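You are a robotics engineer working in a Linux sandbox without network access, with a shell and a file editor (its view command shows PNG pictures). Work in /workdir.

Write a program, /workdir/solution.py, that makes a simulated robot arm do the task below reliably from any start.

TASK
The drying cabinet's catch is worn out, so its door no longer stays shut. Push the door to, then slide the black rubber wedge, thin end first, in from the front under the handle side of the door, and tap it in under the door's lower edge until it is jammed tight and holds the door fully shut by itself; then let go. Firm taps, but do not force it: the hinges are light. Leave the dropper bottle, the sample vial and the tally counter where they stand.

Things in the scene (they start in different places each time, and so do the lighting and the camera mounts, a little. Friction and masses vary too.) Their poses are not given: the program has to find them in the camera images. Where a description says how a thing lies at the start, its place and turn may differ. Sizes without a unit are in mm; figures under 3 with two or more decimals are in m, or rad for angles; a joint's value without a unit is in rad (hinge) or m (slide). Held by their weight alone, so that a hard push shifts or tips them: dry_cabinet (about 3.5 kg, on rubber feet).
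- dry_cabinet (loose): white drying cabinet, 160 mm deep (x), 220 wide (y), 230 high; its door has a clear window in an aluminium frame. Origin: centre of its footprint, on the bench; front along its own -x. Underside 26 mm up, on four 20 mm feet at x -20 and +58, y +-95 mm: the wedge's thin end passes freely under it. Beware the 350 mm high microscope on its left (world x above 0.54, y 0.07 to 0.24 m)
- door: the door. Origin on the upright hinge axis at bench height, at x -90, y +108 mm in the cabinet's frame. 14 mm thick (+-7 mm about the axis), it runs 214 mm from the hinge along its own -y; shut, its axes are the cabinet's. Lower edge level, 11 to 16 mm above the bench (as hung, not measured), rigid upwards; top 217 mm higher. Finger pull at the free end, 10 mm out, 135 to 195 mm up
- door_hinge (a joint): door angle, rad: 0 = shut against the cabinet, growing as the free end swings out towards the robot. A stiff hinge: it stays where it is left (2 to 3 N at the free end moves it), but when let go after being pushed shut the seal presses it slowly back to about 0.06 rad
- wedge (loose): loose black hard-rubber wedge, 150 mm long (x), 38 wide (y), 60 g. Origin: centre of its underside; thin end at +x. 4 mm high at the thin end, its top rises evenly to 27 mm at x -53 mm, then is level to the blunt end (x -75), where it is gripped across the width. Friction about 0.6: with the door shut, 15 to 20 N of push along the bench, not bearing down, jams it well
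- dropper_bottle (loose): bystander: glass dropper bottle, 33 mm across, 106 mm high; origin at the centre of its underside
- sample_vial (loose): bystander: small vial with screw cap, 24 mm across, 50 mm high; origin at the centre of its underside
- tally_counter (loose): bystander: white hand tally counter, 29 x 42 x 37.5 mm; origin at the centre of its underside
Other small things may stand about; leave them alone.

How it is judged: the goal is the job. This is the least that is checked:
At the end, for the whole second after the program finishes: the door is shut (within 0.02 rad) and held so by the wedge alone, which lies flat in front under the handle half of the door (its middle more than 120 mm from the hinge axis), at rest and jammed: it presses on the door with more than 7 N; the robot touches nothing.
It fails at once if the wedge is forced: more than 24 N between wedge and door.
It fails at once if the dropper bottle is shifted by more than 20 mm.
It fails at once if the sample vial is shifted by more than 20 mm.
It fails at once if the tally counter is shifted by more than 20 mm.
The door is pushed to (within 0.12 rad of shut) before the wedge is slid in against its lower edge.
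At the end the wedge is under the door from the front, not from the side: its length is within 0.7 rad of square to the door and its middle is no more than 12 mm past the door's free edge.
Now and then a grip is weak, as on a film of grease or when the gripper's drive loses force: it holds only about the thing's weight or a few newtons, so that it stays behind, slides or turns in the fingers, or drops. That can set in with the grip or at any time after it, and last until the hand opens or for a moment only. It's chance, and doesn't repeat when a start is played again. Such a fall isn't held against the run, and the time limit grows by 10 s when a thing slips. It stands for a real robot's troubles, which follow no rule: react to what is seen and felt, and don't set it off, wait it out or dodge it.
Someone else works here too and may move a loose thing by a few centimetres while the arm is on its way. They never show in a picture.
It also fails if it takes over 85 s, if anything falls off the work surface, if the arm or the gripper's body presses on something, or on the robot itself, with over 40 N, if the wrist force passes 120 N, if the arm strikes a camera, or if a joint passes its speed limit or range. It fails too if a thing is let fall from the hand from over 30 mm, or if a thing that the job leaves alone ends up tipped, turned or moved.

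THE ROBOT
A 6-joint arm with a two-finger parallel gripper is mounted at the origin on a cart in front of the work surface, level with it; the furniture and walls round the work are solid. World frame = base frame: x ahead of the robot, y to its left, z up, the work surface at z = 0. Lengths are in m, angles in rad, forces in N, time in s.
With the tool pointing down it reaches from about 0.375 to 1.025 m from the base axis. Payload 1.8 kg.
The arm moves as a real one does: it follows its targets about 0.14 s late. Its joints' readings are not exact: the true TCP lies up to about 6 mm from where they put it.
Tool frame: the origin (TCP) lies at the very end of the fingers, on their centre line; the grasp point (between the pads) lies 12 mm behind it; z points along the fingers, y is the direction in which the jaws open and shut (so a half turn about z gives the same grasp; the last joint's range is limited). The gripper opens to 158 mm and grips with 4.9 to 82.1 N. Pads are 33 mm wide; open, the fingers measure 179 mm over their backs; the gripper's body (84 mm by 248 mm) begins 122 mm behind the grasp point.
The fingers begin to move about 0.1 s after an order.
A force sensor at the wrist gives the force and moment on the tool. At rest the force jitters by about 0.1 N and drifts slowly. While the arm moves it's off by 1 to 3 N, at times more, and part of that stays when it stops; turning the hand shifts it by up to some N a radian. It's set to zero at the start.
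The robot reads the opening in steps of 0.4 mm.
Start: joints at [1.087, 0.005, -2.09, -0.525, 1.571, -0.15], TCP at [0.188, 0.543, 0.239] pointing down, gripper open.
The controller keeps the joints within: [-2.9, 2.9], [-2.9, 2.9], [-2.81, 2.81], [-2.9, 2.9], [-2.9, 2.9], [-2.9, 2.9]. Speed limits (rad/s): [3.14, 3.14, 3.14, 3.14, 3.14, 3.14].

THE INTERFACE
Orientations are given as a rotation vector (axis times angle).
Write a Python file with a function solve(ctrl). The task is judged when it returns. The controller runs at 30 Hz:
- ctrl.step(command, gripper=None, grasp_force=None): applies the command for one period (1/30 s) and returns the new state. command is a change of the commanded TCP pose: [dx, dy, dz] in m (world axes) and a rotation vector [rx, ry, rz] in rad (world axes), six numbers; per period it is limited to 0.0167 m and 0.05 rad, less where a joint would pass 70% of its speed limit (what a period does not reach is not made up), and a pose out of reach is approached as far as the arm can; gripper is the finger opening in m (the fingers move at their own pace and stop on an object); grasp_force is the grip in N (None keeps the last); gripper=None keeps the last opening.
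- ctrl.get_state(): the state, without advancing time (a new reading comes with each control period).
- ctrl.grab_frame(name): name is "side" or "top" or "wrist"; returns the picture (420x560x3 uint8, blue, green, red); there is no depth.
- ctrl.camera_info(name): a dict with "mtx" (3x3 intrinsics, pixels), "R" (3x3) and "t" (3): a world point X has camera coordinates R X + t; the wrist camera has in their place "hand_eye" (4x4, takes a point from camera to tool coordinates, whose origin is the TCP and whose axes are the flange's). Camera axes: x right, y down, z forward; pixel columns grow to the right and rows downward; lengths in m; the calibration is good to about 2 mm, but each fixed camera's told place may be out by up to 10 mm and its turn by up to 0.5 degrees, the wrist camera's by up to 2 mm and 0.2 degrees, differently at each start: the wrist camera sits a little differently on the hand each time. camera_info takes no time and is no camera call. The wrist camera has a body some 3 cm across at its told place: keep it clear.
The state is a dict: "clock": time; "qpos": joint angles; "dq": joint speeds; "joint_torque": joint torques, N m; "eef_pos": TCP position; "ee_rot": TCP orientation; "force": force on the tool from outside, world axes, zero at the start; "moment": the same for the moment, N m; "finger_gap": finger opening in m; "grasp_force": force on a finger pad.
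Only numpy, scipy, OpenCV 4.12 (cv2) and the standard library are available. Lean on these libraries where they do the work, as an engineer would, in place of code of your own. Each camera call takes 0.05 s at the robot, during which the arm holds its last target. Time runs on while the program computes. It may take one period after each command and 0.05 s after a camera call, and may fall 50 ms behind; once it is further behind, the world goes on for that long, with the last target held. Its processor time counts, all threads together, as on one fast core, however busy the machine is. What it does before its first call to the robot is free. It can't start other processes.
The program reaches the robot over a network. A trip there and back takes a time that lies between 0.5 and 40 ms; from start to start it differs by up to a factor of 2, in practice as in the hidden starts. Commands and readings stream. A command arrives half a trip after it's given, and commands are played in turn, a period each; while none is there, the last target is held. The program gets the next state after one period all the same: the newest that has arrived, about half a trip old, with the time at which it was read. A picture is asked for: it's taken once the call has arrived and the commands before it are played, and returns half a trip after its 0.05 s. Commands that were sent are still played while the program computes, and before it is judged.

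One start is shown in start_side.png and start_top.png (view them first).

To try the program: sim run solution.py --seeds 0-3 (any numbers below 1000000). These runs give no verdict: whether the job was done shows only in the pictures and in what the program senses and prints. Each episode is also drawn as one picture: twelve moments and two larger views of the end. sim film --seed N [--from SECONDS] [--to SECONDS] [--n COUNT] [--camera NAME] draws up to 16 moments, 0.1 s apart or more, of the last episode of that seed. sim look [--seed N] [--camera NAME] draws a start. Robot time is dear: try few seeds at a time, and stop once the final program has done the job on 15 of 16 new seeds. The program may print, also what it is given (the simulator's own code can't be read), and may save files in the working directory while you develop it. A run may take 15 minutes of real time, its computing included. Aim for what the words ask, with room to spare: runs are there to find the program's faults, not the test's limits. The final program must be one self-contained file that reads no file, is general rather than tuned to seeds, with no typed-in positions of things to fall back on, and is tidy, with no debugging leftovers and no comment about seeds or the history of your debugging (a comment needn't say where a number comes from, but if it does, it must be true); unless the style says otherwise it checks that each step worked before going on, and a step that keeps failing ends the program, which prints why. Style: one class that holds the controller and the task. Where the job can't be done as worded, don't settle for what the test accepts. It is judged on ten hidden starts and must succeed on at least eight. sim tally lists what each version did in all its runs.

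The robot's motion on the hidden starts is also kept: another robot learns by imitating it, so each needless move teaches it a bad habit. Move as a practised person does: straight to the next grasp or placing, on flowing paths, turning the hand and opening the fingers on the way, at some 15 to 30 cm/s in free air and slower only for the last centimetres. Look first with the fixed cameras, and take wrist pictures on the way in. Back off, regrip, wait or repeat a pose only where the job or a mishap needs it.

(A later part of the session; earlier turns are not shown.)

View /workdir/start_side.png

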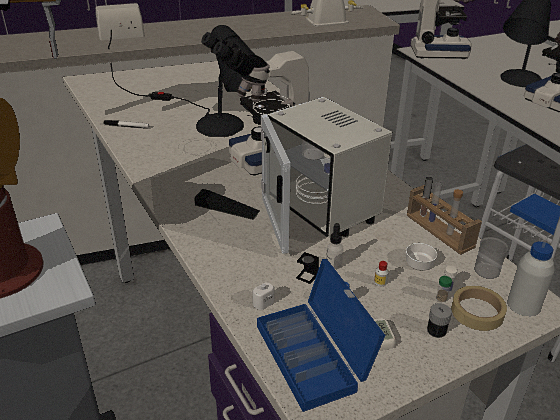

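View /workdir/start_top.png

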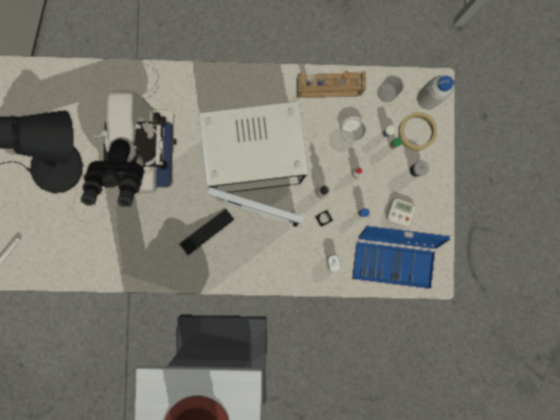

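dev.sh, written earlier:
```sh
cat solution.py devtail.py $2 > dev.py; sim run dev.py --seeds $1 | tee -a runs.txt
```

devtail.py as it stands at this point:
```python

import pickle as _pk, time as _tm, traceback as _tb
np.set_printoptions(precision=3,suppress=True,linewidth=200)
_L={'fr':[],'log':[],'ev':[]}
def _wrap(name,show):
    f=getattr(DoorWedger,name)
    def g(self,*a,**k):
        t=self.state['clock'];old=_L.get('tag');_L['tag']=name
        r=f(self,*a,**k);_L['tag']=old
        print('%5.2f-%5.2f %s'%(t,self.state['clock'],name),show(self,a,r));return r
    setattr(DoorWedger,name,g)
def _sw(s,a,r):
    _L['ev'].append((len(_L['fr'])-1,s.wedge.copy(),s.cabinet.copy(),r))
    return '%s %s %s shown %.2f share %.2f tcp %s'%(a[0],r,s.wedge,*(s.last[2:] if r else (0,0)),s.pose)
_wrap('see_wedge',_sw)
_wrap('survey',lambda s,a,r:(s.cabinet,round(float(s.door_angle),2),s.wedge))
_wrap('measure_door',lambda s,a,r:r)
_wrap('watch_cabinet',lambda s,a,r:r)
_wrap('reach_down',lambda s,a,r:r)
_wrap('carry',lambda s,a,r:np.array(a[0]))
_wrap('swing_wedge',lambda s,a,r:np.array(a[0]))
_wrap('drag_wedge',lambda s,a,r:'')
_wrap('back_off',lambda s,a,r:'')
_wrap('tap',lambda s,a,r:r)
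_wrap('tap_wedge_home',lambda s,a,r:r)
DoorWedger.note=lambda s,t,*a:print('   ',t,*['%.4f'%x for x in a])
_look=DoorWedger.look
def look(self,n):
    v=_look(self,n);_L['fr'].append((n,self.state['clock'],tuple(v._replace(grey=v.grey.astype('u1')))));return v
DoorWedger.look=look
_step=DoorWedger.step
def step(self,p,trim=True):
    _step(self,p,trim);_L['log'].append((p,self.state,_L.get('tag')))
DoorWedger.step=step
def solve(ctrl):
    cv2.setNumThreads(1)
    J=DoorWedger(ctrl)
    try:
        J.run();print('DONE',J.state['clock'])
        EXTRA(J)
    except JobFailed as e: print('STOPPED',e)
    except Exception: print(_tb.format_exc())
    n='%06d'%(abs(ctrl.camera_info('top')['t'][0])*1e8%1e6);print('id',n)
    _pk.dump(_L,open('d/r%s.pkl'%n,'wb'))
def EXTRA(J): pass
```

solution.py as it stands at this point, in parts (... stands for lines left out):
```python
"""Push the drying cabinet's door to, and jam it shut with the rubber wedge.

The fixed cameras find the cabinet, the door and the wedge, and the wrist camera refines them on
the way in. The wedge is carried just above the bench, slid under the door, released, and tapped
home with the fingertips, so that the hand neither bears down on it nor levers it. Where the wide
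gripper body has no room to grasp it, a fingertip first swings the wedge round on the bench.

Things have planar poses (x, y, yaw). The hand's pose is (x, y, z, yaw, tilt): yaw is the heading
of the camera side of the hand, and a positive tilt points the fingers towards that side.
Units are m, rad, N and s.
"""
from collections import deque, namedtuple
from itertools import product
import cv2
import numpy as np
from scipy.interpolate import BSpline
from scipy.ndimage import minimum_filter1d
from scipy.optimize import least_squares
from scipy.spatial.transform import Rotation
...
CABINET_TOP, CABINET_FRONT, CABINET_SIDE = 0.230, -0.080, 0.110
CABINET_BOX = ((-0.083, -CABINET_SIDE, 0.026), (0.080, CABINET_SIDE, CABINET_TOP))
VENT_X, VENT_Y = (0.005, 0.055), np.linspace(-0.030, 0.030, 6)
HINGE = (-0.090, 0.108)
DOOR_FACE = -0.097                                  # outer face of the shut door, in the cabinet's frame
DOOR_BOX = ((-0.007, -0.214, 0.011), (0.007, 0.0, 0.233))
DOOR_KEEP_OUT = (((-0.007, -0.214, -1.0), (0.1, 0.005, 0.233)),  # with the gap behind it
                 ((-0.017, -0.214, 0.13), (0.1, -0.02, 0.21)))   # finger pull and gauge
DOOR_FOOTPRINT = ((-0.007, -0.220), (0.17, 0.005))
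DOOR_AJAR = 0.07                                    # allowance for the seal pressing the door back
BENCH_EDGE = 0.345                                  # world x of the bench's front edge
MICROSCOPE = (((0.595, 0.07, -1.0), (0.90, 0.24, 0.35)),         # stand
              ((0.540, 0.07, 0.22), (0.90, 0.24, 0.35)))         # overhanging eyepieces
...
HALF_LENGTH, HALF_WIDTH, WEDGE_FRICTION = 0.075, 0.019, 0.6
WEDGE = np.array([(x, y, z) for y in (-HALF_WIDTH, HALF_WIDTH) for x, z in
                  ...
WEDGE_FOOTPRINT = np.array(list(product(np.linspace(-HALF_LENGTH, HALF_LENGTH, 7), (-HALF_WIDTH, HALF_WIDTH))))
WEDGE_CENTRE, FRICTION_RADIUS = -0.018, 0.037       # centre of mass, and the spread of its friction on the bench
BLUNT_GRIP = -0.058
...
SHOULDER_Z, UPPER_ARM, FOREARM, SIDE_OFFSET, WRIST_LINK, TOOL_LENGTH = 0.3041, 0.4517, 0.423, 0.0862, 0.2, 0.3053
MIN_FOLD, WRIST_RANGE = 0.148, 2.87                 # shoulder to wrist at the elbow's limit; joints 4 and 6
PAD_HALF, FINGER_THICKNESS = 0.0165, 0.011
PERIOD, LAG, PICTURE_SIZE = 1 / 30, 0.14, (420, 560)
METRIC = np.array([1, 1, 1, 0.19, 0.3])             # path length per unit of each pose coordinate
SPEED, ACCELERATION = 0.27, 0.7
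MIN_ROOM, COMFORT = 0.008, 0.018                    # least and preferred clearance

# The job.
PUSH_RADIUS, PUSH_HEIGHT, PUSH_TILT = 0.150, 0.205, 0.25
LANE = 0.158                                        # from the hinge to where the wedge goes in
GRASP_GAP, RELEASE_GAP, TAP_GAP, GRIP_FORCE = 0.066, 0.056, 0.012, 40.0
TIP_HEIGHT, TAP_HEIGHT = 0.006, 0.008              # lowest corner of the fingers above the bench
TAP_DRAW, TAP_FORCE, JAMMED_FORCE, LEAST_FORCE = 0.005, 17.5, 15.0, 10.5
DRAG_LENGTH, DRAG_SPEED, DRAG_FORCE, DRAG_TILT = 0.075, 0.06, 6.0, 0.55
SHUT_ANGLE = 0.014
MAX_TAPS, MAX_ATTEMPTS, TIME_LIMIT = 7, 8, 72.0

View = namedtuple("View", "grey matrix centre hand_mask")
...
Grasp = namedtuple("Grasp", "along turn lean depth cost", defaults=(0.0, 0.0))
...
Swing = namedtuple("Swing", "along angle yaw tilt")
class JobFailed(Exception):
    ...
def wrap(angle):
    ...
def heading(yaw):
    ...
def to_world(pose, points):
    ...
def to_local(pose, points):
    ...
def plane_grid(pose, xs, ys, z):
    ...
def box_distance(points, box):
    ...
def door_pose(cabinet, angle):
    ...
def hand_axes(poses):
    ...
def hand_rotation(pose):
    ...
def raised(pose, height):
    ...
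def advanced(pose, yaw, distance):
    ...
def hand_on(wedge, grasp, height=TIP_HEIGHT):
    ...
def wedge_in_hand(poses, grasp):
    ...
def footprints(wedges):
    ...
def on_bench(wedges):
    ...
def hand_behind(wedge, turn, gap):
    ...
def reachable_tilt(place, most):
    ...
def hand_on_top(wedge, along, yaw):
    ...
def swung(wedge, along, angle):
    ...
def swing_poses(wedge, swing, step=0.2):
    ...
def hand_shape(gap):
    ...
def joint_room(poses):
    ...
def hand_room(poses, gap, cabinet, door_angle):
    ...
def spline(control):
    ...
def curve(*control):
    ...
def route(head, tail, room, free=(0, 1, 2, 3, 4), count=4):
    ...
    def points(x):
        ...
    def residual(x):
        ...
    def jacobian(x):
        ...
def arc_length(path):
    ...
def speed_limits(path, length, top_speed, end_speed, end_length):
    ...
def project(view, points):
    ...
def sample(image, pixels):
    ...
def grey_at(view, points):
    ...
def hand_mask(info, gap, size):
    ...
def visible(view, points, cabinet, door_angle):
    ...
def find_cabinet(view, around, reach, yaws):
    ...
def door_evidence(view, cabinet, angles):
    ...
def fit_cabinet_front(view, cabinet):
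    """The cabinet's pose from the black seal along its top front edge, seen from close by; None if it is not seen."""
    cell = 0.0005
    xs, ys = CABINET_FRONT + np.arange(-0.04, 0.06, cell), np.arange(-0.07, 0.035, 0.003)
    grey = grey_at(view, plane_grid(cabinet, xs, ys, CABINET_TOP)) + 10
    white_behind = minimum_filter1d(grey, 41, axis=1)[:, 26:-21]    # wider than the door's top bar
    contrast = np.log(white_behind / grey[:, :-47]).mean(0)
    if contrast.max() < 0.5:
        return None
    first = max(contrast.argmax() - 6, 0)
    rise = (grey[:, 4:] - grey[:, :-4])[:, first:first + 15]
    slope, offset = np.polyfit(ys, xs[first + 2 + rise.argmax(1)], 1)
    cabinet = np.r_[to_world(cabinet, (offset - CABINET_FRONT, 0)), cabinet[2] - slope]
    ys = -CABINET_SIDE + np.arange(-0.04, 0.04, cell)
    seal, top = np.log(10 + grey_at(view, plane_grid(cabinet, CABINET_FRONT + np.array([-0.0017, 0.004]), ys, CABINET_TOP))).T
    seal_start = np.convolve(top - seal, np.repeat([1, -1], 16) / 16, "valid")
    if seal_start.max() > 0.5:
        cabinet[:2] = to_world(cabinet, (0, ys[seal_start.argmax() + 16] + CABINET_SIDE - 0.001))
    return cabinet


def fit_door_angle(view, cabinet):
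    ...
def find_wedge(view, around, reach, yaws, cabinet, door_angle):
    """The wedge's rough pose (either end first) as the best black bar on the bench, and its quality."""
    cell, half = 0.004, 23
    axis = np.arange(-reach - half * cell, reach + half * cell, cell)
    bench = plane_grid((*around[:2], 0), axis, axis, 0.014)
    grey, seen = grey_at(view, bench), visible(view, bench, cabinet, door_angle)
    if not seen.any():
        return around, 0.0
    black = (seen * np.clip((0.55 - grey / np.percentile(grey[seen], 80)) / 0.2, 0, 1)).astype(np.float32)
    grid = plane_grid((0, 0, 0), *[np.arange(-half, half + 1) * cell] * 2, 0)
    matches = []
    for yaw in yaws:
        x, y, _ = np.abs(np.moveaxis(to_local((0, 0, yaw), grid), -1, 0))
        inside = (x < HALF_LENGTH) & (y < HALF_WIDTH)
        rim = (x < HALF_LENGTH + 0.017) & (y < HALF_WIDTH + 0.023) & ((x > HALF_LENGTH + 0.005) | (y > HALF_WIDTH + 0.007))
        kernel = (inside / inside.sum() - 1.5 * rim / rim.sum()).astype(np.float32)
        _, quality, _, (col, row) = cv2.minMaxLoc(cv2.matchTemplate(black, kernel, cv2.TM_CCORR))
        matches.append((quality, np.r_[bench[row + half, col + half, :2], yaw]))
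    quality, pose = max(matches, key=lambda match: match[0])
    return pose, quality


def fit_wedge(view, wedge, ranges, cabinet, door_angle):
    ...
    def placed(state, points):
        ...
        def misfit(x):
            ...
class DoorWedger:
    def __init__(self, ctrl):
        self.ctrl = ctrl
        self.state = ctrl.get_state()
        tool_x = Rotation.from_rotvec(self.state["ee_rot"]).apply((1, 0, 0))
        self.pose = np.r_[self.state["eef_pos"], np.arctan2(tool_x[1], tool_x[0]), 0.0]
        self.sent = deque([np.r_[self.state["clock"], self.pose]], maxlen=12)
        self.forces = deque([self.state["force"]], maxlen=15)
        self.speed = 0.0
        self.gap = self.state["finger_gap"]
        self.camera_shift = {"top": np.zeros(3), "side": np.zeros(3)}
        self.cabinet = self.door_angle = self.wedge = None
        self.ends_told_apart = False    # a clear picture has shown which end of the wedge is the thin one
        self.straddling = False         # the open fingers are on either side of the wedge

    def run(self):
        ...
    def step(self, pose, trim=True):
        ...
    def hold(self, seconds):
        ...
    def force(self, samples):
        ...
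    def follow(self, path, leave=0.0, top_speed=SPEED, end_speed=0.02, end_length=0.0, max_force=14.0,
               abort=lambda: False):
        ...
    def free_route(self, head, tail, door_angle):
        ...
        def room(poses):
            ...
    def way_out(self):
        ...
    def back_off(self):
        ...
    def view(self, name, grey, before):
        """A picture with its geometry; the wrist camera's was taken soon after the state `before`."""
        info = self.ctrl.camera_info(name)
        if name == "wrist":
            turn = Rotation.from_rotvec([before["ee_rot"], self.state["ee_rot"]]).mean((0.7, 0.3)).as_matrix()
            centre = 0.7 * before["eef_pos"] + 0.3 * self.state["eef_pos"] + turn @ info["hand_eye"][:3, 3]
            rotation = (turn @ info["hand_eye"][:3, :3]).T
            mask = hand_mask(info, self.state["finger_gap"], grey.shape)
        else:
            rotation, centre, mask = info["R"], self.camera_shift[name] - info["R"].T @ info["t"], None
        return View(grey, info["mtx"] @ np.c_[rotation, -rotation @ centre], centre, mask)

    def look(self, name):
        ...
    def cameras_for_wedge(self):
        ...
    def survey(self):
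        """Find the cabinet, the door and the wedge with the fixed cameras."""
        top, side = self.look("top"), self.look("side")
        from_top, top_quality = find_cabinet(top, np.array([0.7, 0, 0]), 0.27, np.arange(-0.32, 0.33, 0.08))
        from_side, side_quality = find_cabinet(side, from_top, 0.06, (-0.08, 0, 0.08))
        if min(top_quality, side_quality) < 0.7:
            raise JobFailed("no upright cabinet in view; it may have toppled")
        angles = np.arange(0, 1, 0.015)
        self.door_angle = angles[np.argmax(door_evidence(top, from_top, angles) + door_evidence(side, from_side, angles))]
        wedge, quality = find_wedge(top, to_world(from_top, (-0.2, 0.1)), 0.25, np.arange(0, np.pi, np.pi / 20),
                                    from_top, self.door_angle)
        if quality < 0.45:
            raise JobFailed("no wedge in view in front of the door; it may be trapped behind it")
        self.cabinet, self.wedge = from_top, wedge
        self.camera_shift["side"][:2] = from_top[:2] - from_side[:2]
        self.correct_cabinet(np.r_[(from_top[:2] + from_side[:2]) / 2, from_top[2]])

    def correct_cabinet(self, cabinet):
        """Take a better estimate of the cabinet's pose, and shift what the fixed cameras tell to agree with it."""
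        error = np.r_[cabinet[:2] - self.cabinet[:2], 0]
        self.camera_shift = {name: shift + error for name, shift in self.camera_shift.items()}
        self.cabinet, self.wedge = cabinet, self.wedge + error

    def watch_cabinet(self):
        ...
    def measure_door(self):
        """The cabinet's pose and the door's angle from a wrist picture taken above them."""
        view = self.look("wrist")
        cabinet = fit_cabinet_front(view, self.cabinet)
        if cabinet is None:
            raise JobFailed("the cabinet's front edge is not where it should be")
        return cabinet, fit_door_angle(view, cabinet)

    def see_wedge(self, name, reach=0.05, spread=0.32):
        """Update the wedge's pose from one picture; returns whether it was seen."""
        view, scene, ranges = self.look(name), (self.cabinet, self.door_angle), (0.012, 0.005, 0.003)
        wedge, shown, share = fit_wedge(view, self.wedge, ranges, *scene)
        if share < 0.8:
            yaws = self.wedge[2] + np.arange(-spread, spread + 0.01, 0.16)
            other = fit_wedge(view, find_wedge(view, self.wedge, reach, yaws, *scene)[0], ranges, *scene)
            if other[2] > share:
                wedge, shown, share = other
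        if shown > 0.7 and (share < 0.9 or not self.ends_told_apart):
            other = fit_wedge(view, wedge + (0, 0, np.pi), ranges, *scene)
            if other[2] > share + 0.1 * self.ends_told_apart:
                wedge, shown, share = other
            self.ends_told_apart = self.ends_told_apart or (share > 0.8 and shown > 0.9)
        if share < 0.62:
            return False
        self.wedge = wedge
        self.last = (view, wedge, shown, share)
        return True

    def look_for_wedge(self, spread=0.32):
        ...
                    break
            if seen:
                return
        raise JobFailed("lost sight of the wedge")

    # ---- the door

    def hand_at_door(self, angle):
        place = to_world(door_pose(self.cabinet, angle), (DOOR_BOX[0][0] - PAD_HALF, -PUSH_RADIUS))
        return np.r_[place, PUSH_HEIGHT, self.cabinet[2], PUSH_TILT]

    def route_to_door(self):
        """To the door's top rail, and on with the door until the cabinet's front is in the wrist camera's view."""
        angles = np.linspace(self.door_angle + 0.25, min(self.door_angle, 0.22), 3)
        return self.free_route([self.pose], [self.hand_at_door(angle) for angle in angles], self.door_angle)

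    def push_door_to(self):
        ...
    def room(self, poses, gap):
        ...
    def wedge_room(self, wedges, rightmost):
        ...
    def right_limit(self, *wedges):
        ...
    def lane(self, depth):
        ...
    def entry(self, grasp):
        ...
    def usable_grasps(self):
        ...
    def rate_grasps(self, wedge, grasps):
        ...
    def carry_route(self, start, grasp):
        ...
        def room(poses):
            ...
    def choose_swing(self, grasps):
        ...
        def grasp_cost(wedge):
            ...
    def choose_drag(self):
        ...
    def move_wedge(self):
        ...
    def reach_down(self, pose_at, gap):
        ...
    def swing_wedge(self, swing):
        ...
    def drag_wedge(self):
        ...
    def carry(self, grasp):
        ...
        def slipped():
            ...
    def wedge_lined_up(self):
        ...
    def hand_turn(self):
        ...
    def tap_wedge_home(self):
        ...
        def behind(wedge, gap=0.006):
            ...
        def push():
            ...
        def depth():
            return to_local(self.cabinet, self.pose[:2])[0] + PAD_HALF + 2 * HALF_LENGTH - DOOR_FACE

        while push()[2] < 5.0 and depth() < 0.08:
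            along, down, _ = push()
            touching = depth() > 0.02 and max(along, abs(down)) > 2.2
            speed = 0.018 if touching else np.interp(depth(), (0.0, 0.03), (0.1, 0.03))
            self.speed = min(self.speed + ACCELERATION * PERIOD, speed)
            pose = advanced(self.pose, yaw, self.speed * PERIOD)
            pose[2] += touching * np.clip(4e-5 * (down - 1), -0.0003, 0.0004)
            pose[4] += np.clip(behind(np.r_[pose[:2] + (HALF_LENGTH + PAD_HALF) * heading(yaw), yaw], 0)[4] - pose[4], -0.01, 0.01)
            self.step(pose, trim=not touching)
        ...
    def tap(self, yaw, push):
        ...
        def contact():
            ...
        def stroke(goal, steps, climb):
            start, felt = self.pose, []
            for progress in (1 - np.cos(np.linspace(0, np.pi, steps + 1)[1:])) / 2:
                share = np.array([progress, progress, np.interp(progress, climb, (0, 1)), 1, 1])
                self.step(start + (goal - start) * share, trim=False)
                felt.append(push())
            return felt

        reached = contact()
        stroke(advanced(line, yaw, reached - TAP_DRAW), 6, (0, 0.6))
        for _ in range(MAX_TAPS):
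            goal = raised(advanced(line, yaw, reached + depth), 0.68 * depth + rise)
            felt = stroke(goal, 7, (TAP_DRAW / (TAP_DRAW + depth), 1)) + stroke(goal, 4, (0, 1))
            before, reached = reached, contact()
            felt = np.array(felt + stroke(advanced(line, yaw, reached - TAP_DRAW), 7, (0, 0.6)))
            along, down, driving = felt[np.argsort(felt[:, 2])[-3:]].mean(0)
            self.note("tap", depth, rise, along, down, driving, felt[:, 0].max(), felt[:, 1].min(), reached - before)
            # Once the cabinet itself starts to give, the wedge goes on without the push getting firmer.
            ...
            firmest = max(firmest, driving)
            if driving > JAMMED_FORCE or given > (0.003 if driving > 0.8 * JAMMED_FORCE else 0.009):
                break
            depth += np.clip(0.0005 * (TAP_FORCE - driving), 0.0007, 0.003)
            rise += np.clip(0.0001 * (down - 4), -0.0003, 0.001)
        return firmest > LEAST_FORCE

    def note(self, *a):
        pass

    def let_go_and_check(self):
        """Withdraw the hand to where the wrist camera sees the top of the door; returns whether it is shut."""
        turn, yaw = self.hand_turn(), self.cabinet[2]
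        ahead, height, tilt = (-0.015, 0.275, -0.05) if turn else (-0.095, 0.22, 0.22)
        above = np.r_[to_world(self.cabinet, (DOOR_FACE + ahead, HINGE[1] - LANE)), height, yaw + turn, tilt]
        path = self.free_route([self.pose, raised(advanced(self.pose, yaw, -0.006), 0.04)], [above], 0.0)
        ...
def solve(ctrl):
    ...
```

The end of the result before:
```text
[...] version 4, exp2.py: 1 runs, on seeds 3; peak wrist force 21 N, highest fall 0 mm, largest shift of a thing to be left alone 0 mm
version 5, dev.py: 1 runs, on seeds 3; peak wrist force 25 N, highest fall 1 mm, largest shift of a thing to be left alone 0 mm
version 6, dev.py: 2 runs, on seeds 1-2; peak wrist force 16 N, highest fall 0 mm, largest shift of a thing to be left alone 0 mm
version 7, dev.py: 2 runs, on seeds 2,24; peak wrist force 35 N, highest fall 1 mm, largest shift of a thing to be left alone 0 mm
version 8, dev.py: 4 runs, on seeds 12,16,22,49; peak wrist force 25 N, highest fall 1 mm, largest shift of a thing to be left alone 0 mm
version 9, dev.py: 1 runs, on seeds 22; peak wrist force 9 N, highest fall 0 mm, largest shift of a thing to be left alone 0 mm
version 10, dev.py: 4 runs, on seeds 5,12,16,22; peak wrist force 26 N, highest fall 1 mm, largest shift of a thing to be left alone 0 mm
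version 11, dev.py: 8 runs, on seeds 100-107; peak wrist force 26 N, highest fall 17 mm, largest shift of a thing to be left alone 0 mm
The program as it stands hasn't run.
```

```bash
cd /workdir && sed -n 727,756p solution.py; sed -n 998,1030p solution.py; tail -150 runs.txt | cut -c1-200 | head -80
```

View /workdir/pics/film_38_100.png

```text
    def usable_grasps(self):
        """The grasps with which the wedge can be delivered and then tapped, each with its best depth."""
        options = [Grasp(*option) for option in product((BLUNT_GRIP, -0.03, 0.0), (0, -np.pi),
                                                        (0.1, 0.0, 0.25, 0.45, -0.15, -0.3, -0.45),
                                                        (0.022, 0.005, -0.025, -0.06))]
        lanes = {depth: self.lane(depth) for depth in {grasp.depth for grasp in options}}
        behind = {(turn, depth): min(self.room(hand_behind(lane, turn, 0.006), RELEASE_GAP).min(),
                                     joint_room(hand_behind(self.lane(0.06), turn, 0)).min(), on_bench(lane) - 0.005)
                  for turn, (depth, lane) in product((0, -np.pi), lanes.items())}
        rooms = self.room([(hand_on(lanes[grasp.depth], grasp), self.entry(grasp)) for grasp in options], RELEASE_GAP)
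        best = {}
        for grasp, room in zip(options, rooms.min((1, 2))):
            room = min(room, behind[grasp.turn, grasp.depth])
            cost = 4 * (grasp.along - grasp.depth) + abs(grasp.lean - 0.1) + 40 * max(COMFORT - room, 0)
            if room > MIN_ROOM and (grasp[:3] not in best or cost < best[grasp[:3]].cost):
                best[grasp[:3]] = grasp._replace(cost=cost)
        if not best:
            raise JobFailed("the place in front of the door is out of reach")
        return list(best.values())

    def rate_grasps(self, wedge, grasps):
        """The cost and the least room of each grasp on a wedge that lies so."""
        poses = np.array([hand_on(wedge, grasp) for grasp in grasps])
        room = self.room([poses, raised(poses, 0.05)], GRASP_GAP).min((0, 2))
        final_yaws = self.cabinet[2] + np.array([grasp.turn for grasp in grasps])
        turning = np.abs(poses[:, 3] - self.pose[3]) + np.abs(final_yaws - poses[:, 3])
        return np.array([grasp.cost for grasp in grasps]) + 0.12 * turning + 40 * np.maximum(COMFORT - room, 0), room

    def carry_route(self, start, grasp):
        """From the hand's pose `start` to under the door, a centimetre above the bench."""
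        self.follow(path)
        self.hold(0.1)
        self.cabinet, angle = self.measure_door()
        self.note("door", angle)
        if angle < SHUT_ANGLE:
            return True
        self.look_for_wedge()
        return False


def solve(ctrl):
    cv2.setNumThreads(1)
    try:
        DoorWedger(ctrl).run()
    except JobFailed as reason:
        print(f"Stopped: {reason}.")
    else:
        print("Done: the wedge holds the door shut.")
  printed:
     0.00- 0.10 survey (array([ 0.594, -0.145, -0.061]), 0.49, array([0.458, 0.009, 1.885]))
     1.86- 1.91 watch_cabinet False
     4.21- 4.26 measure_door (array([ 0.594, -0.133, -0.067]), np.float64(0.21599999999999983))
     5.09- 5.15 measure_door (array([ 0.594, -0.132, -0.061]), np.float64(0.025999999999999957))
     5.15- 5.20 see_wedge side True [ 0.442  0.019 -1.28 ] shown 1.00 share 0.84 tcp [ 0.474 -0.166  0.205 -0.067  0.25 ]
     6.58- 6.62 see_wedge wrist True [ 0.438  0.024 -1.274] shown 0.76 share 0.99 tcp [ 0.444  0.045  0.119 -0.071  0.251]
     7.03- 7.08 see_wedge wrist True [ 0.437  0.022 -1.271] shown 0.59 share 0.97 tcp [ 0.467  0.089  0.053 -0.067  0.25 ]
     5.20- 7.74 reach_down True
     8.78- 8.82 see_wedge wrist True [ 0.433  0.027 -0.49 ] shown 0.75 share 0.97 tcp [ 0.409  0.08   0.009 -0.067  0.16 ]
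     7.74- 8.82 swing_wedge [-0.055  0.6   -0.067  0.25 ]
     9.62- 9.67 see_wedge wrist True [ 0.43   0.026 -0.499] shown 0.90 share 0.98 tcp [ 0.395  0.067  0.101 -0.29   0.076]
    10.17-10.22 see_wedge wrist True [ 0.432  0.026 -0.491] shown 1.00 share 0.98 tcp [ 0.38   0.054  0.046 -0.497  0.   ]
     8.82-10.88 reach_down True
    10.98-11.03 watch_cabinet False
    13.47-13.52 see_wedge wrist True [ 0.426 -0.171 -0.069] shown 0.79 share 0.99 tcp [ 0.366 -0.168  0.007 -0.067  0.   ]
    10.88-13.52 carry [-0.058  0.     0.     0.005 -0.152]
        tap 0.0100 0.0000 8.1987 -3.5446 8.1987 8.2869 -3.9654 0.0047
        tap 0.0130 -0.0003 13.5594 -2.7565 13.5594 13.7707 -3.0227 0.0031
        tap 0.0150 -0.0006 16.0783 -3.8022 16.0783 17.0340 -4.1468 0.0021
    15.95-17.95 tap True
    13.52-17.95 tap_wedge_home True
    19.65-19.71 measure_door (array([ 0.593, -0.128, -0.059]), np.float64(-0.004000000000000014))
        door -0.0040
    DONE 19.7083
    id 297257
seed 103: ran (1.4 s)
  peaks (forces smoothed over 0.04 s; joint_speed as a share of its limit): {'wrist_N': 0.73, 'joint_speed': 0.0}
  printed:
    STOPPED no upright cabinet in view; it may have toppled
    id 964582
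seed 104: ran (20.07 s, 0.15 s of it while the program computed)
  peaks (forces smoothed over 0.04 s; joint_speed as a share of its limit): {'wrist_N': 25.96, 'joint_speed': 0.38}
  printed:
     0.00- 0.10 survey (array([ 0.683, -0.124, -0.109]), 0.36, array([ 0.497, -0.077,  0.942]))
     1.85- 1.91 watch_cabinet False
     4.04- 4.09 measure_door (array([ 0.693, -0.116, -0.115]), np.float64(0.2799999999999997))
     5.09- 5.14 measure_door (array([ 0.694, -0.115, -0.11 ]), np.float64(0.04299999999999994))
     5.14- 5.19 see_wedge side True [ 0.514 -0.064  0.914] shown 1.00 share 0.90 tcp [ 0.572 -0.143  0.205 -0.115  0.25 ]
     6.33- 6.38 see_wedge wrist True [ 0.509 -0.07   0.915] shown 0.56 share 0.99 tcp [ 0.536 -0.128  0.132 -0.128  0.252]
     6.84- 6.90 see_wedge wrist True [ 0.506 -0.071  0.914] shown 0.64 share 0.99 tcp [ 0.514 -0.142  0.055 -0.115  0.25 ]
     5.19- 7.60 reach_down True
     8.57- 8.62 see_wedge wrist True [ 0.491 -0.067  0.227] shown 0.80 share 0.83 tcp [ 0.459 -0.114  0.01  -0.115  0.25 ]
     7.60- 8.62 swing_wedge [-0.055 -0.6   -0.115  0.25 ]
     9.32- 9.37 see_wedge wrist True [ 0.491 -0.065  0.224] shown 0.86 share 0.99 tcp [ 0.447 -0.098  0.101  0.048  0.178]
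     9.87- 9.92 see_wedge wrist True [ 0.492 -0.066  0.218] shown 1.00 share 0.97 tcp [ 0.435 -0.078  0.05   0.223  0.1  ]
     8.62-10.58 reach_down True
    10.68-10.73 watch_cabinet False
    12.93-12.99 see_wedge wrist True [ 0.54  -0.147 -0.142] shown 0.70 share 0.98 tcp [ 0.481 -0.141  0.009 -0.115  0.1  ]
    10.58-12.99 carry [-0.058  0.     0.1    0.022 -0.32 ]
        tap 0.0100 0.0000 11.4240 -3.4629 11.4240 11.7726 -4.4727 0.0016
        tap 0.0130 -0.0003 19.6708 6.4101 15.8247 24.1146 -2.8886 0.0024
    15.66-17.06 tap True
    12.99-17.06 tap_wedge_home True
    18.73-18.77 measure_door (array([ 0.693, -0.116, -0.109]), np.float64(-0.005000000000000013))
        door -0.0050
    DONE 18.775
    id 540849
seed 105: ran (22.9 s, 0.3 s of it while the program computed)
  peaks (forces smoothed over 0.04 s; joint_speed as a share of its limit): {'wrist_N': 25.15, 'joint_speed': 0.67}; upsets: ['wedge was moved 29 mm at 5.8 s']
  printed:
     0.00- 0.10 survey (array([ 0.698, -0.116, -0.05 ]), 0.3, array([ 0.489, -0.016,  2.356]))
     1.88- 1.93 watch_cabinet False
     3.99- 4.05 measure_door (array([ 0.695, -0.109, -0.044]), np.float64(0.20699999999999982))
     4.85- 4.90 measure_door (array([ 0.695, -0.108, -0.044]), np.float64(0.02799999999999996))
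     4.90- 4.95 see_wedge side True [ 0.491 -0.009  2.397] shown 1.00 share 0.94 tcp [ 0.576 -0.145  0.205 -0.044  0.25 ]
     6.25- 6.30 see_wedge side True [0.513 0.01  2.392] shown 1.00 share 0.96 tcp [ 0.523 -0.031  0.118 -0.004  0.562]
     4.95- 6.30 reach_down False
     6.89- 6.94 see_wedge side True [0.513 0.01  2.393] shown 1.00 share 0.94 tcp [0.519 0.002 0.071 0.112 0.665]
     7.61- 7.66 see_wedge side True [0.513 0.01  2.383] shown 1.00 share 0.93 tcp [ 0.572  0.021  0.058 -0.042  0.601]
     6.30- 8.32 reach_down True
     9.93- 9.97 see_wedge wrist True [ 0.44  -0.026  1.385] shown 0.39 share 0.99 tcp [ 0.476 -0.054  0.012 -0.044  0.401]
     8.32- 9.97 swing_wedge [-0.036 -1.2   -0.044  0.6  ]
    11.31-11.37 see_wedge wrist True [ 0.437 -0.027  1.412] shown 1.00 share 0.99 tcp [ 0.439 -0.077  0.099  1.09   0.162]
    11.80-11.85 see_wedge wrist True [ 0.439 -0.025  1.392] shown 1.00 share 0.99 tcp [ 0.428 -0.084  0.052  1.405  0.101]
     9.97-12.55 reach_down True
    12.65-12.70 watch_cabinet False
    15.23-15.28 see_wedge wrist True [ 0.543 -0.152 -0.038] shown 0.71 share 0.98 tcp [ 0.485 -0.15   0.009 -0.044  0.1  ]
    12.55-15.28 carry [-0.058  0.     0.1    0.022 -0.32 ]
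        tap 0.0100 0.0000 10.9610 -4.8975 10.9610 10.9884 -5.4515 0.0013
```

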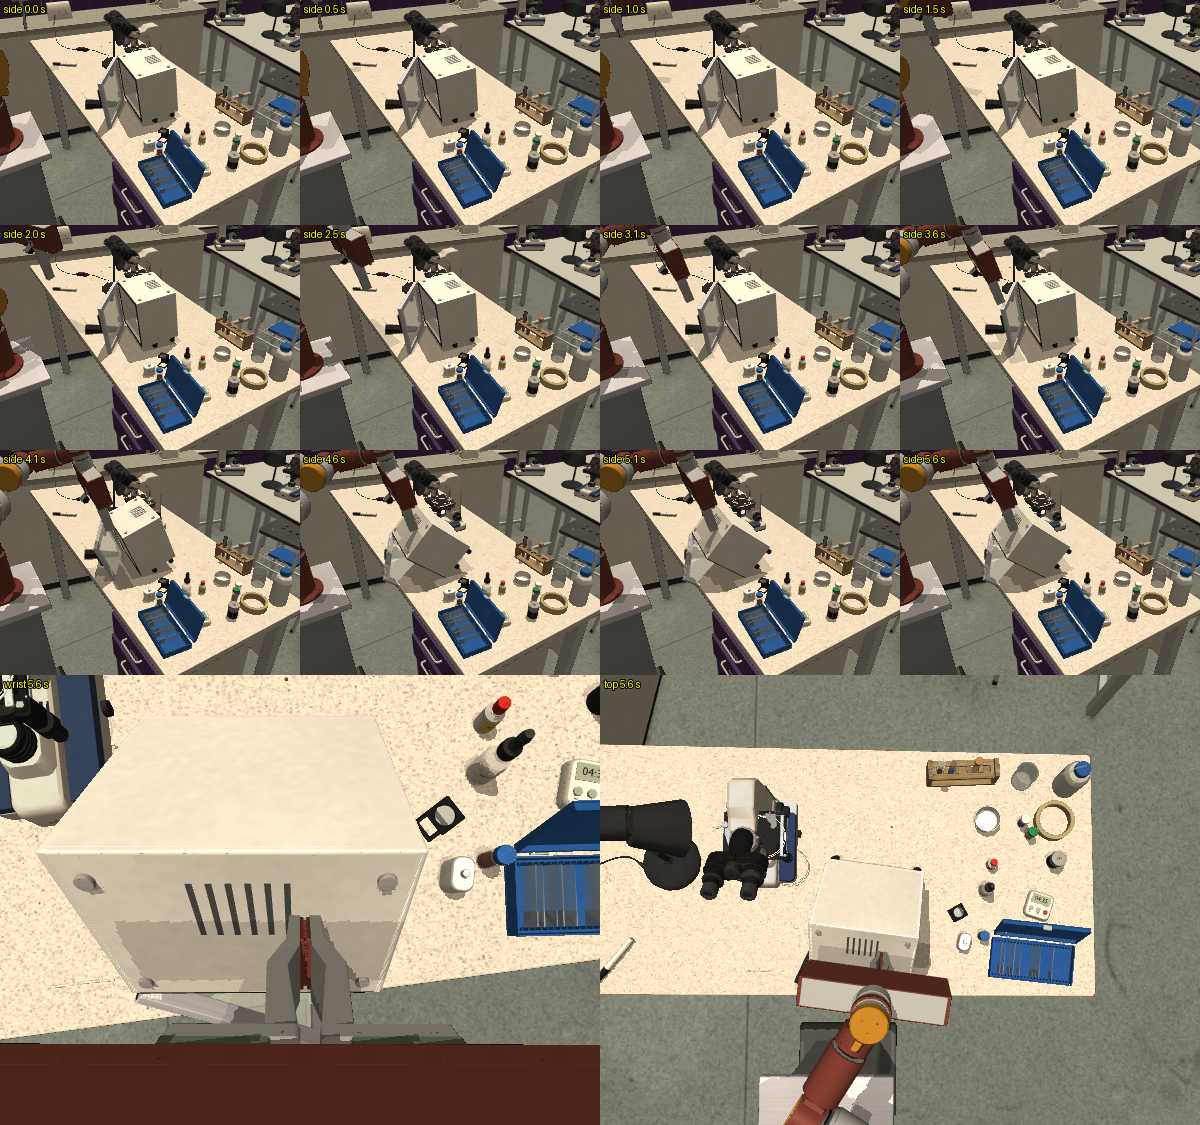

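```bash
cd /workdir && sim film --seed 100 --from 3.0 --to 4.5 --n 16 --camera side; sim look --seed 100 --camera top; sim look --seed 100 --camera side; python3 lg.py 941832 3.0 4.8 40; grep -A12 "seed 100" runs.txt | tail -14 | cut -c1-200; cat lg.py
```

```text
picture: /workdir/pics/part_2_100.png
picture: /workdir/pics/look_99.png
picture: /workdir/pics/look_100.png
3.00 None [369.8 -56.6 205.5] [360.2 -36.3 206.5] [-2.   0.8 -0.7] [-0.7243 -2.7491 -0.6857] 0.4 0.0
  peaks (forces smoothed over 0.04 s; joint_speed as a share of its limit): {'wrist_N': 18.77, 'joint_speed': 0.5}
  printed:
     0.00- 0.10 survey (array([ 0.651, -0.108,  0.026]), 0.34, array([0.454, 0.077, 1.257]))
     1.82- 1.87 watch_cabinet False
     3.97- 4.03 measure_door (array([ 0.652, -0.098,  0.026]), np.float64(0.2399999999999998))
--
seed 100 drawn, picture: /workdir/pics/film_38_100.png
seed 101 drawn, picture: /workdir/pics/film_38_101.png
seed 102 drawn, picture: /workdir/pics/film_38_102.png
seed 104 drawn, picture: /workdir/pics/film_38_104.png
seed 105 drawn, picture: /workdir/pics/film_38_105.png
seed 106 drawn, picture: /workdir/pics/film_38_106.png
seed 107 drawn, picture: /workdir/pics/film_38_107.png
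8 run
import pickle,sys,numpy as np
np.set_printoptions(precision=4,suppress=True,linewidth=200)
L=pickle.load(open(f'd/r{sys.argv[1]}.pkl','rb'));t0,t1,n=map(float,sys.argv[2:5])
for p,s,t in [x for x in L['log'] if t0<=x[1]['clock']<=t1][::int(n)]:
    print('%.2f'%s['clock'],t,(p[:3]*1e3).round(1),(s['eef_pos']*1e3).round(1),s['force'].round(1),s['qpos'][1:4],round(s['finger_gap']*1e3,1),round(s['grasp_force'],1))
```

View /workdir/pics/part_2_100.png

View /workdir/pics/look_99.png

View /workdir/pics/look_100.png

```bash
cd /workdir && python3 lg.py 941832 3.0 4.8 2
```

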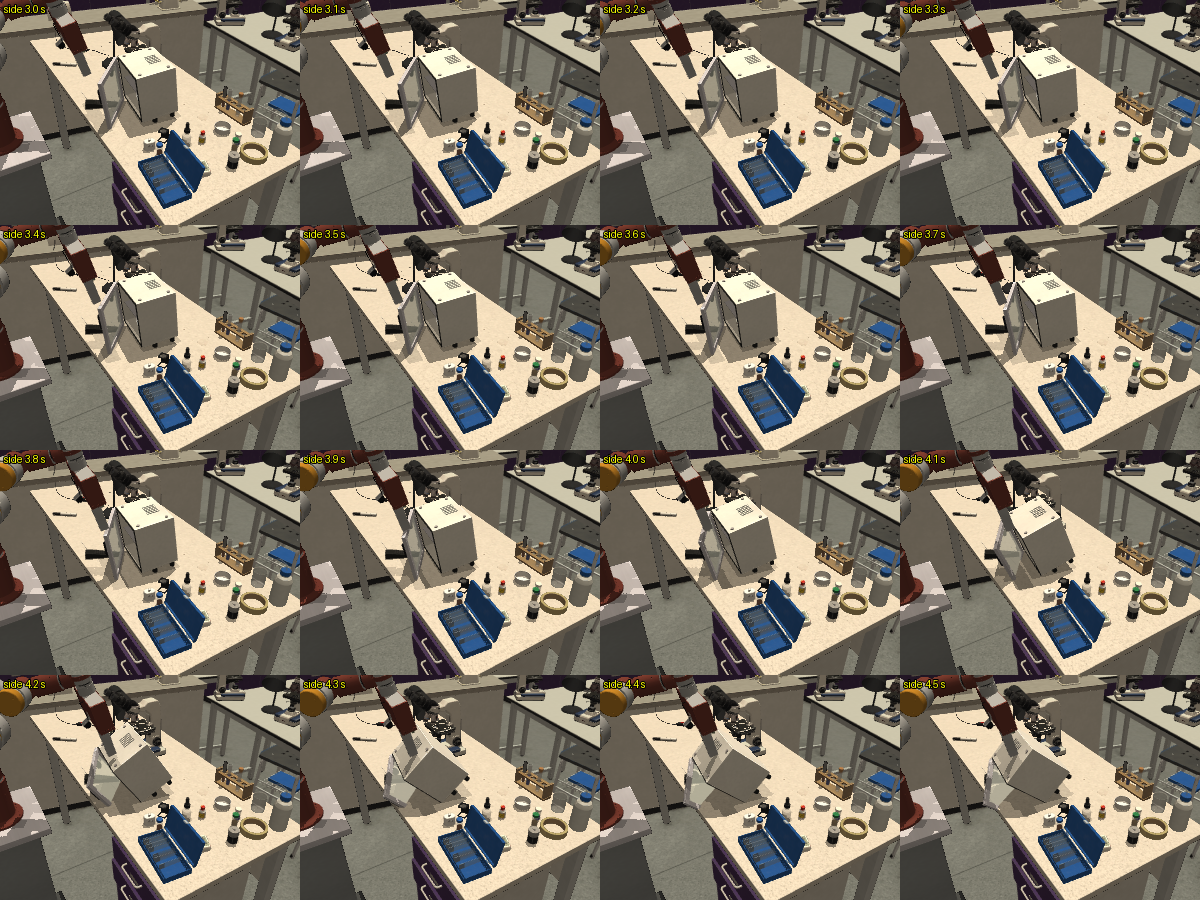

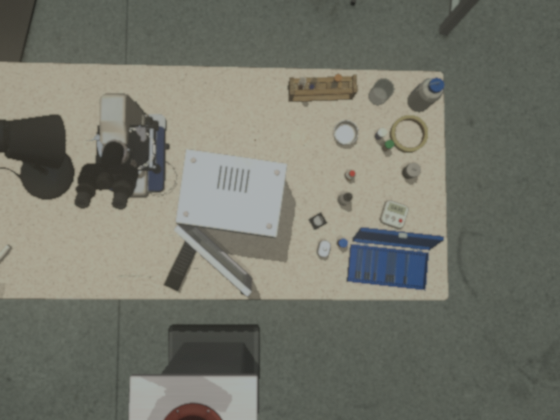

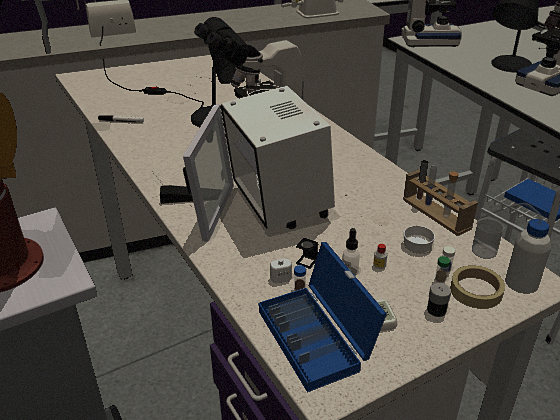

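```text
3.00 None [369.8 -56.6 205.5] [360.2 -36.3 206.5] [-2.   0.8 -0.7] [-0.7243 -2.7491 -0.6857] 0.4 0.0
3.07 None [373.3 -63.2 205.4] [364.3 -46.2 205.5] [-2.3 -0.8 -1.1] [-0.6952 -2.7454 -0.711 ] 0.4 0.0
3.13 None [376.4 -68.6 205.3] [368.6 -54.6 205.8] [-1.2 -0.4  1.6] [-0.6692 -2.74   -0.7335] 0.4 0.0
3.20 None [379.1 -73.  205.2] [372.3 -61.6 205.8] [-1.4  0.7  0.5] [-0.6461 -2.7348 -0.752 ] 0.4 0.0
3.27 None [381.8 -77.1 205.2] [375.5 -67.3 205.6] [-1.3  1.2 -0.6] [-0.6257 -2.7298 -0.7675] 0.4 0.0
3.33 None [384.7 -81.2 205.1] [379.2 -72.2 206. ] [-1.6  2.7 -1.6] [-0.6055 -2.7237 -0.7819] 0.4 0.0
3.40 None [387.7 -85.2 205.1] [383.4 -77.4 206.9] [-0.7  1.2  0.4] [-0.5845 -2.7158 -0.796 ] 0.4 0.0
3.47 None [390.9 -89.  205.1] [387.4 -82.2 207.4] [-1.2  0.4 -0.4] [-0.5636 -2.708  -0.8091] 0.4 0.0
3.53 None [394.2 -92.8 205. ] [391.1 -86.4 207.4] [-2.1  2.1  2.5] [-0.5434 -2.7011 -0.8215] 0.4 1.3
3.60 None [397.6 -96.5 205. ] [394.6 -90.6 207.1] [-4.1  2.3  2.4] [-0.5237 -2.694  -0.8329] 0.4 1.2
3.67 None [ 401.  -100.1  205. ] [397.8 -94.3 206.6] [-3.6  2.1  2.1] [-0.5048 -2.6878 -0.8441] 0.4 1.1
3.73 None [ 404.6 -103.6  205. ] [401.1 -98.2 206.3] [-2.6  2.8  0.3] [-0.4864 -2.6812 -0.8552] 0.4 0.5
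3.80 None [ 408.3 -107.   205. ] [ 404.  -102.5  205.9] [-3.5  2.2  0.2] [-0.4685 -2.6746 -0.8656] 0.4 0.6
3.87 None [ 412.  -110.3  205. ] [ 407.4 -106.   205.7] [-2.1  2.1 -0.5] [-0.451  -2.6679 -0.876 ] 0.4 0.0
3.93 None [ 415.7 -113.6  205. ] [ 411.1 -109.5  205.8] [-2.3  2.2 -0.8] [-0.4339 -2.6605 -0.8862] 0.4 0.0
4.00 None [ 419.6 -116.8  205. ] [ 414.8 -112.7  205.8] [-2.1  0.8 -0.5] [-0.417  -2.6531 -0.8957] 0.4 0.0
4.07 None [ 423.5 -120.   205. ] [ 418.4 -115.9  205.7] [-1.8  1.3 -0.6] [-0.4003 -2.6457 -0.9047] 0.4 0.0
4.13 None [ 427.4 -123.1  205. ] [ 422.2 -118.9  205.7] [-2.   1.8 -0. ] [-0.3838 -2.638  -0.9134] 0.4 0.0
4.20 None [ 430.1 -125.2  205. ] [ 425.9 -121.9  205.6] [-1.8  1.6 -0.6] [-0.3675 -2.63   -0.9217] 0.4 0.0
```

```bash
cd /workdir && cat > door_face.py <<'E'
import pickle,sys,numpy as np,cv2
import solution as S
out=[]
for rid in sys.argv[1:]:
    L=pickle.load(open(f'd/r{rid}.pkl','rb'))
    i,w,c,r=L['ev'][-1]
    for k,(n,t,v) in enumerate(L['fr']):
        if n=='side' and t>4.5:
            v=S.View(*v);v=v._replace(grey=v.grey.astype('f4'))
            ys=np.arange(0.01,-0.23,-0.0006);zs=np.arange(0.25,0,-0.0006)
            P=np.stack([np.full((len(zs),len(ys)),-0.007),*np.meshgrid(ys,zs)],-1)
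            g=S.grey_at(v,S.to_world(S.door_pose(c,0.03),P))
            g=cv2.cvtColor(np.clip(g*1.6,0,255).astype('u1'),cv2.COLOR_GRAY2BGR)
            for z in (0.19,0.205,0.23): cv2.line(g,(0,int((0.25-z)/0.0006)),(30,int((0.25-z)/0.0006)),(0,0,255))
            cv2.line(g,(int(0.16/0.0006),0),(int(0.16/0.0006),30),(0,0,255))
            out.append(g);break
cv2.imwrite('pics/F.png',np.hstack(out))
E
python3 door_face.py 297257 540849
```

View /workdir/pics/F.png

View /workdir/pics/film_38_104.png

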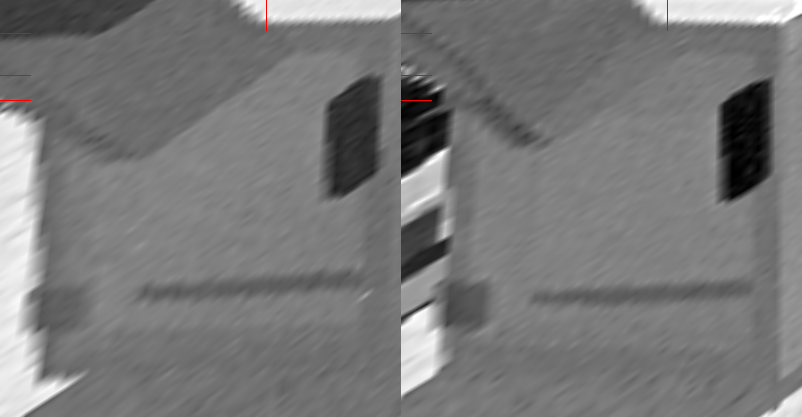

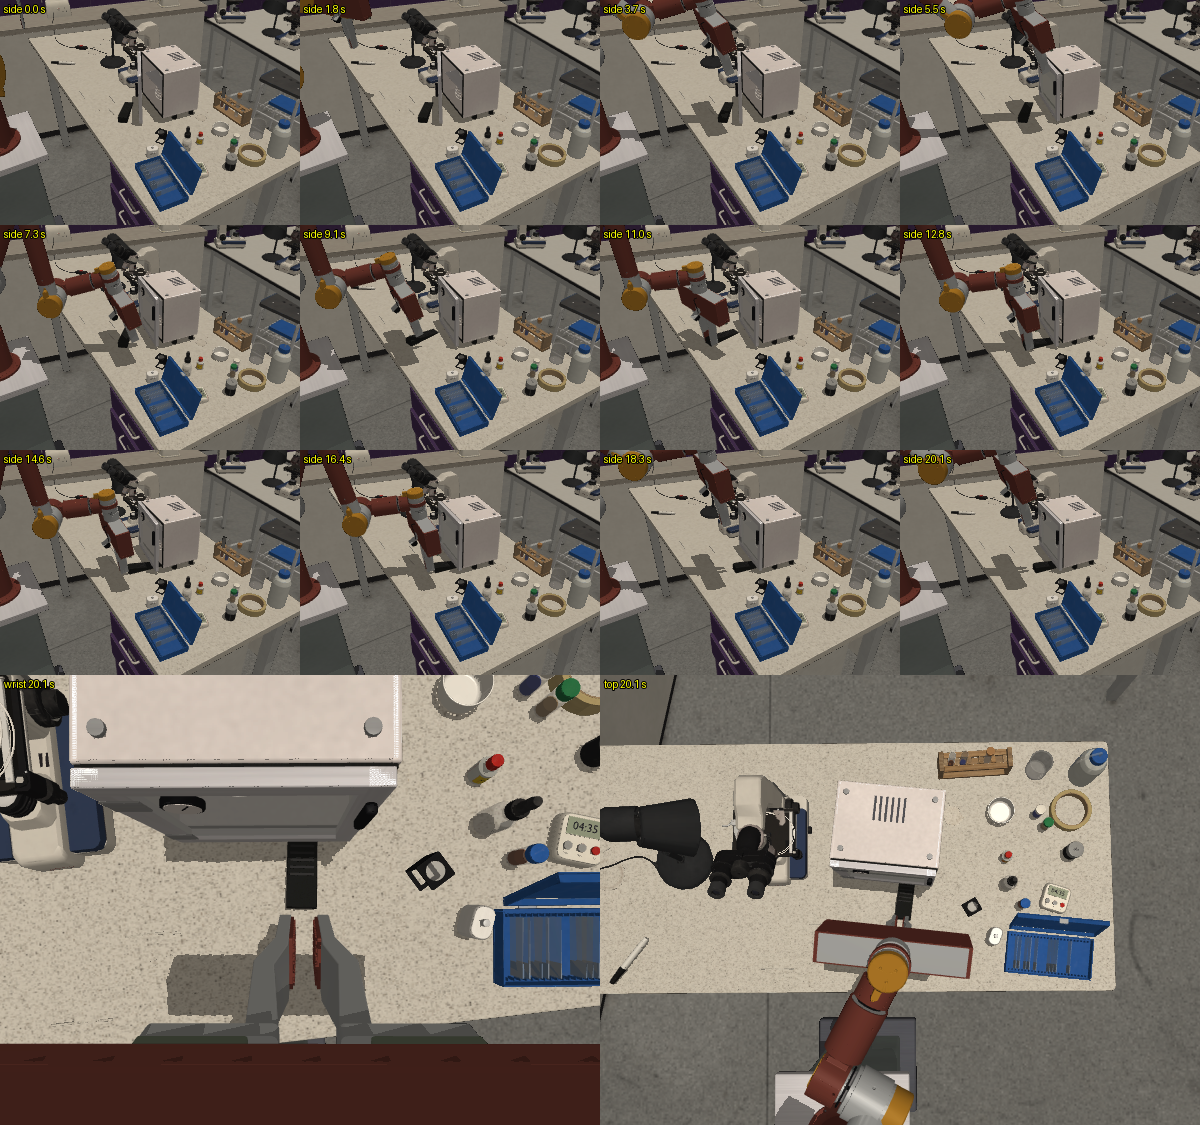

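```bash
cd /workdir && cat ed.py && cp solution.py v_before_tidy.py && python3 - <<'E'
s=open('solution.py').read()
def rep(a,b):
    global s
    assert s.count(a)==1,(s.count(a),a)
    s=s.replace(a,b)
rep('''gripper body has no room to grasp it, a fingertip first swings the wedge round on the bench.
''','''gripper body has no room to grasp it, the fingertips first swing or drag it into the open.
''')
rep('''PUSH_RADIUS, PUSH_HEIGHT, PUSH_TILT = 0.150, 0.205, 0.25
''','''PUSH_RADIUS, PUSH_TILT = 0.150, 0.25
PUSH_HEIGHT, PUSH_RISE = 0.210, 0.04                # with the door shut, and its rise per radian of closing
''')
rep('''TIP_HEIGHT, TAP_HEIGHT = 0.006, 0.008              #''','''TIP_HEIGHT, TAP_HEIGHT = 0.006, 0.008               #''')
rep('''    def hand_at_door(self, angle):
''','''    def hand_at_door(self, angle):
        """The fingers on the door's top rail. With its door open the cabinet tips forward easily,
        so they rise as they push: their friction then lifts the door and does not weigh on it."""
''')
rep("np.r_[place, PUSH_HEIGHT, self.cabinet[2], PUSH_TILT]","np.r_[place, PUSH_HEIGHT - PUSH_RISE * angle, self.cabinet[2], PUSH_TILT]")
rep('''        self.last = (view, wedge, shown, share)
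''','')
rep('''            self.note("tap", depth, rise, along, down, driving, felt[:, 0].max(), felt[:, 1].min(), reached - before)
''','')
rep("along, down, driving = felt[np.argsort","_, down, driving = felt[np.argsort")
rep('''    def note(self, *a):
        pass

''','')
rep('''        self.note("door", angle)
''','')
rep('''        self.camera_shift = {"top": np.zeros(3), "side": np.zeros(3)}
''','''        self.camera_shift = np.zeros(3) # correction to the fixed cameras' told places
'''.replace("(3) #","(3)  #"))
rep("self.camera_shift[name] - info","self.camera_shift - info")
rep('''        self.camera_shift["side"][:2] = from_top''','''        self.camera_shift[:2] = from_top''')
rep('''        self.camera_shift = {name: shift + error for name, shift in self.camera_shift.items()}
''','''        self.camera_shift += error
''')
rep('''and shift what the fixed cameras tell to agree with it."""''','''and shift what the side camera tells to agree with it."""''')
rep("correction to the fixed cameras' told places","correction to the side camera's told place")
rep('''    seal, top = np.log(10 + grey_at(view, plane_grid(cabinet, CABINET_FRONT + np.array([-0.0017, 0.004]), ys, CABINET_TOP))).T
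''','''    strips = plane_grid(cabinet, CABINET_FRONT + np.array([-0.0017, 0.004]), ys, CABINET_TOP)
    seal, top = np.log(10 + grey_at(view, strips)).T
''')
rep('''        rim = (x < HALF_LENGTH + 0.017) & (y < HALF_WIDTH + 0.023) & ((x > HALF_LENGTH + 0.005) | (y > HALF_WIDTH + 0.007))
''','''        near = (x < HALF_LENGTH + 0.017) & (y < HALF_WIDTH + 0.023)
        rim = near & ((x > HALF_LENGTH + 0.005) | (y > HALF_WIDTH + 0.007))
''')
rep('''        self.door_angle = angles[np.argmax(door_evidence(top, from_top, angles) + door_evidence(side, from_side, angles))]
''','''        evidence = door_evidence(top, from_top, angles) + door_evidence(side, from_side, angles)
        self.door_angle = angles[evidence.argmax()]
''')
rep('''            pose[4] += np.clip(behind(np.r_[pose[:2] + (HALF_LENGTH + PAD_HALF) * heading(yaw), yaw], 0)[4] - pose[4], -0.01, 0.01)
''','''            tilt = behind(np.r_[pose[:2] + (HALF_LENGTH + PAD_HALF) * heading(yaw), yaw], 0)[4]
            pose[4] += np.clip(tilt - pose[4], -0.01, 0.01)
''')
rep("the cabinet's front edge is not where it should be","the cabinet's front edge is not where it should be; it may have toppled")
open('solution.py','w').write(s)
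d=open('devtail.py').read()
d=d.replace("'%s %s %s shown %.2f share %.2f tcp %s'%(a[0],r,s.wedge,*(s.last[2:] if r else (0,0)),s.pose)","'%s %s %s tcp %s'%(a[0],r,s.wedge,s.pose)")
open('devtail.py','w').write(d)
open('dev.sh','w').write('''sed 's/^\\( *\\)_, down, driving = \\(felt.*\\)$/\\1_, down, driving = \\2; print("     tap", np.round([depth, rise, _, down, driving, felt[:,0].max(), reached-before],4))/' solution.py | cat - devtail.py $2 > dev.py; sim run dev.py --seeds $1 | tee -a runs.txt\n''')
E
awk 'length>120{print FILENAME": "FNR}' solution.py; sh dev.sh 100 | cut -c1-170
```

```text
class Ed:
    def __init__(s,f='solution.py'): s.f=f;s.s=open(f).read()
    def rep(s,a,b):
        assert s.s.count(a)==1,(s.s.count(a),a)
        s.s=s.s.replace(a,b)
    def between(s,a,b,new):
        i=s.s.index(a);j=s.s.index(b,i);s.s=s.s[:i]+new+s.s[j:]
    def save(s): open(s.f,'w').write(s.s)
seed 100: ran (17.75 s, 0.05 s of it while the program computed)
  peaks (forces smoothed over 0.04 s; joint_speed as a share of its limit): {'wrist_N': 16.56, 'joint_speed': 0.5}
  printed:
     0.00- 0.10 survey (array([ 0.579, -0.111, -0.132]), 0.57, array([0.412, 0.02 , 2.67 ]))
     1.73- 1.79 watch_cabinet False
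     4.12- 4.17 measure_door (array([ 0.605, -0.096, -0.145]), np.float64(0.016999999999999967))
     5.44- 5.49 measure_door (array([ 0.606, -0.095, -0.141]), np.float64(0.04599999999999995))
     5.49- 5.54 see_wedge side True [ 0.459  0.029 -0.409] tcp [ 0.483 -0.12   0.209 -0.145  0.25 ]
     6.76- 6.81 see_wedge wrist True [ 0.435  0.036 -0.429] tcp [ 0.386  0.026  0.121 -0.388  0.049]
     7.21- 7.26 see_wedge wrist True [ 0.432  0.033 -0.423] tcp [ 0.384  0.059  0.047 -0.427  0.001]
     5.54- 7.92 reach_down True
     8.03- 8.08 watch_cabinet True
    10.05-10.10 see_wedge wrist True [ 0.453 -0.131 -0.131] tcp [ 0.39  -0.123  0.007 -0.129  0.   ]
     7.92-10.10 carry [-0.058  0.     0.     0.005 -0.053]
         tap [ 0.01   0.     5.829 -2.986  5.829  6.387  0.003]
         tap [ 0.013 -0.     8.274 -4.119  8.274  8.531  0.004]
         tap [ 0.016 -0.001 10.173 -3.881 10.173 10.503  0.005]
         tap [ 0.019 -0.001 16.39  -4.457 16.39  16.707  0.002]
    12.10-14.70 tap True
    10.10-14.70 tap_wedge_home True
    16.40-16.45 measure_door (array([ 0.607, -0.096, -0.134]), np.float64(-0.0010000000000000165))
    DONE 16.45
    id 941832
seed 100 drawn, picture: /workdir/pics/film_39_100.png
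1 run
```

```bash
cd /workdir && sim look --seed 8 --camera top; sim look --seed 8 --camera side; ls L | head -5; ls pics | grep -E "_(0|27|38|41|46|47|103)\.png"; ls -t pics | head -3
```

```text
picture: /workdir/pics/look_101.png
picture: /workdir/pics/look_102.png
s10.png
s11.png
s12.png
s13.png
s14.png
film_14_41.png
part_0_0.png
look_102.png
look_101.png
film_39_100.png
```

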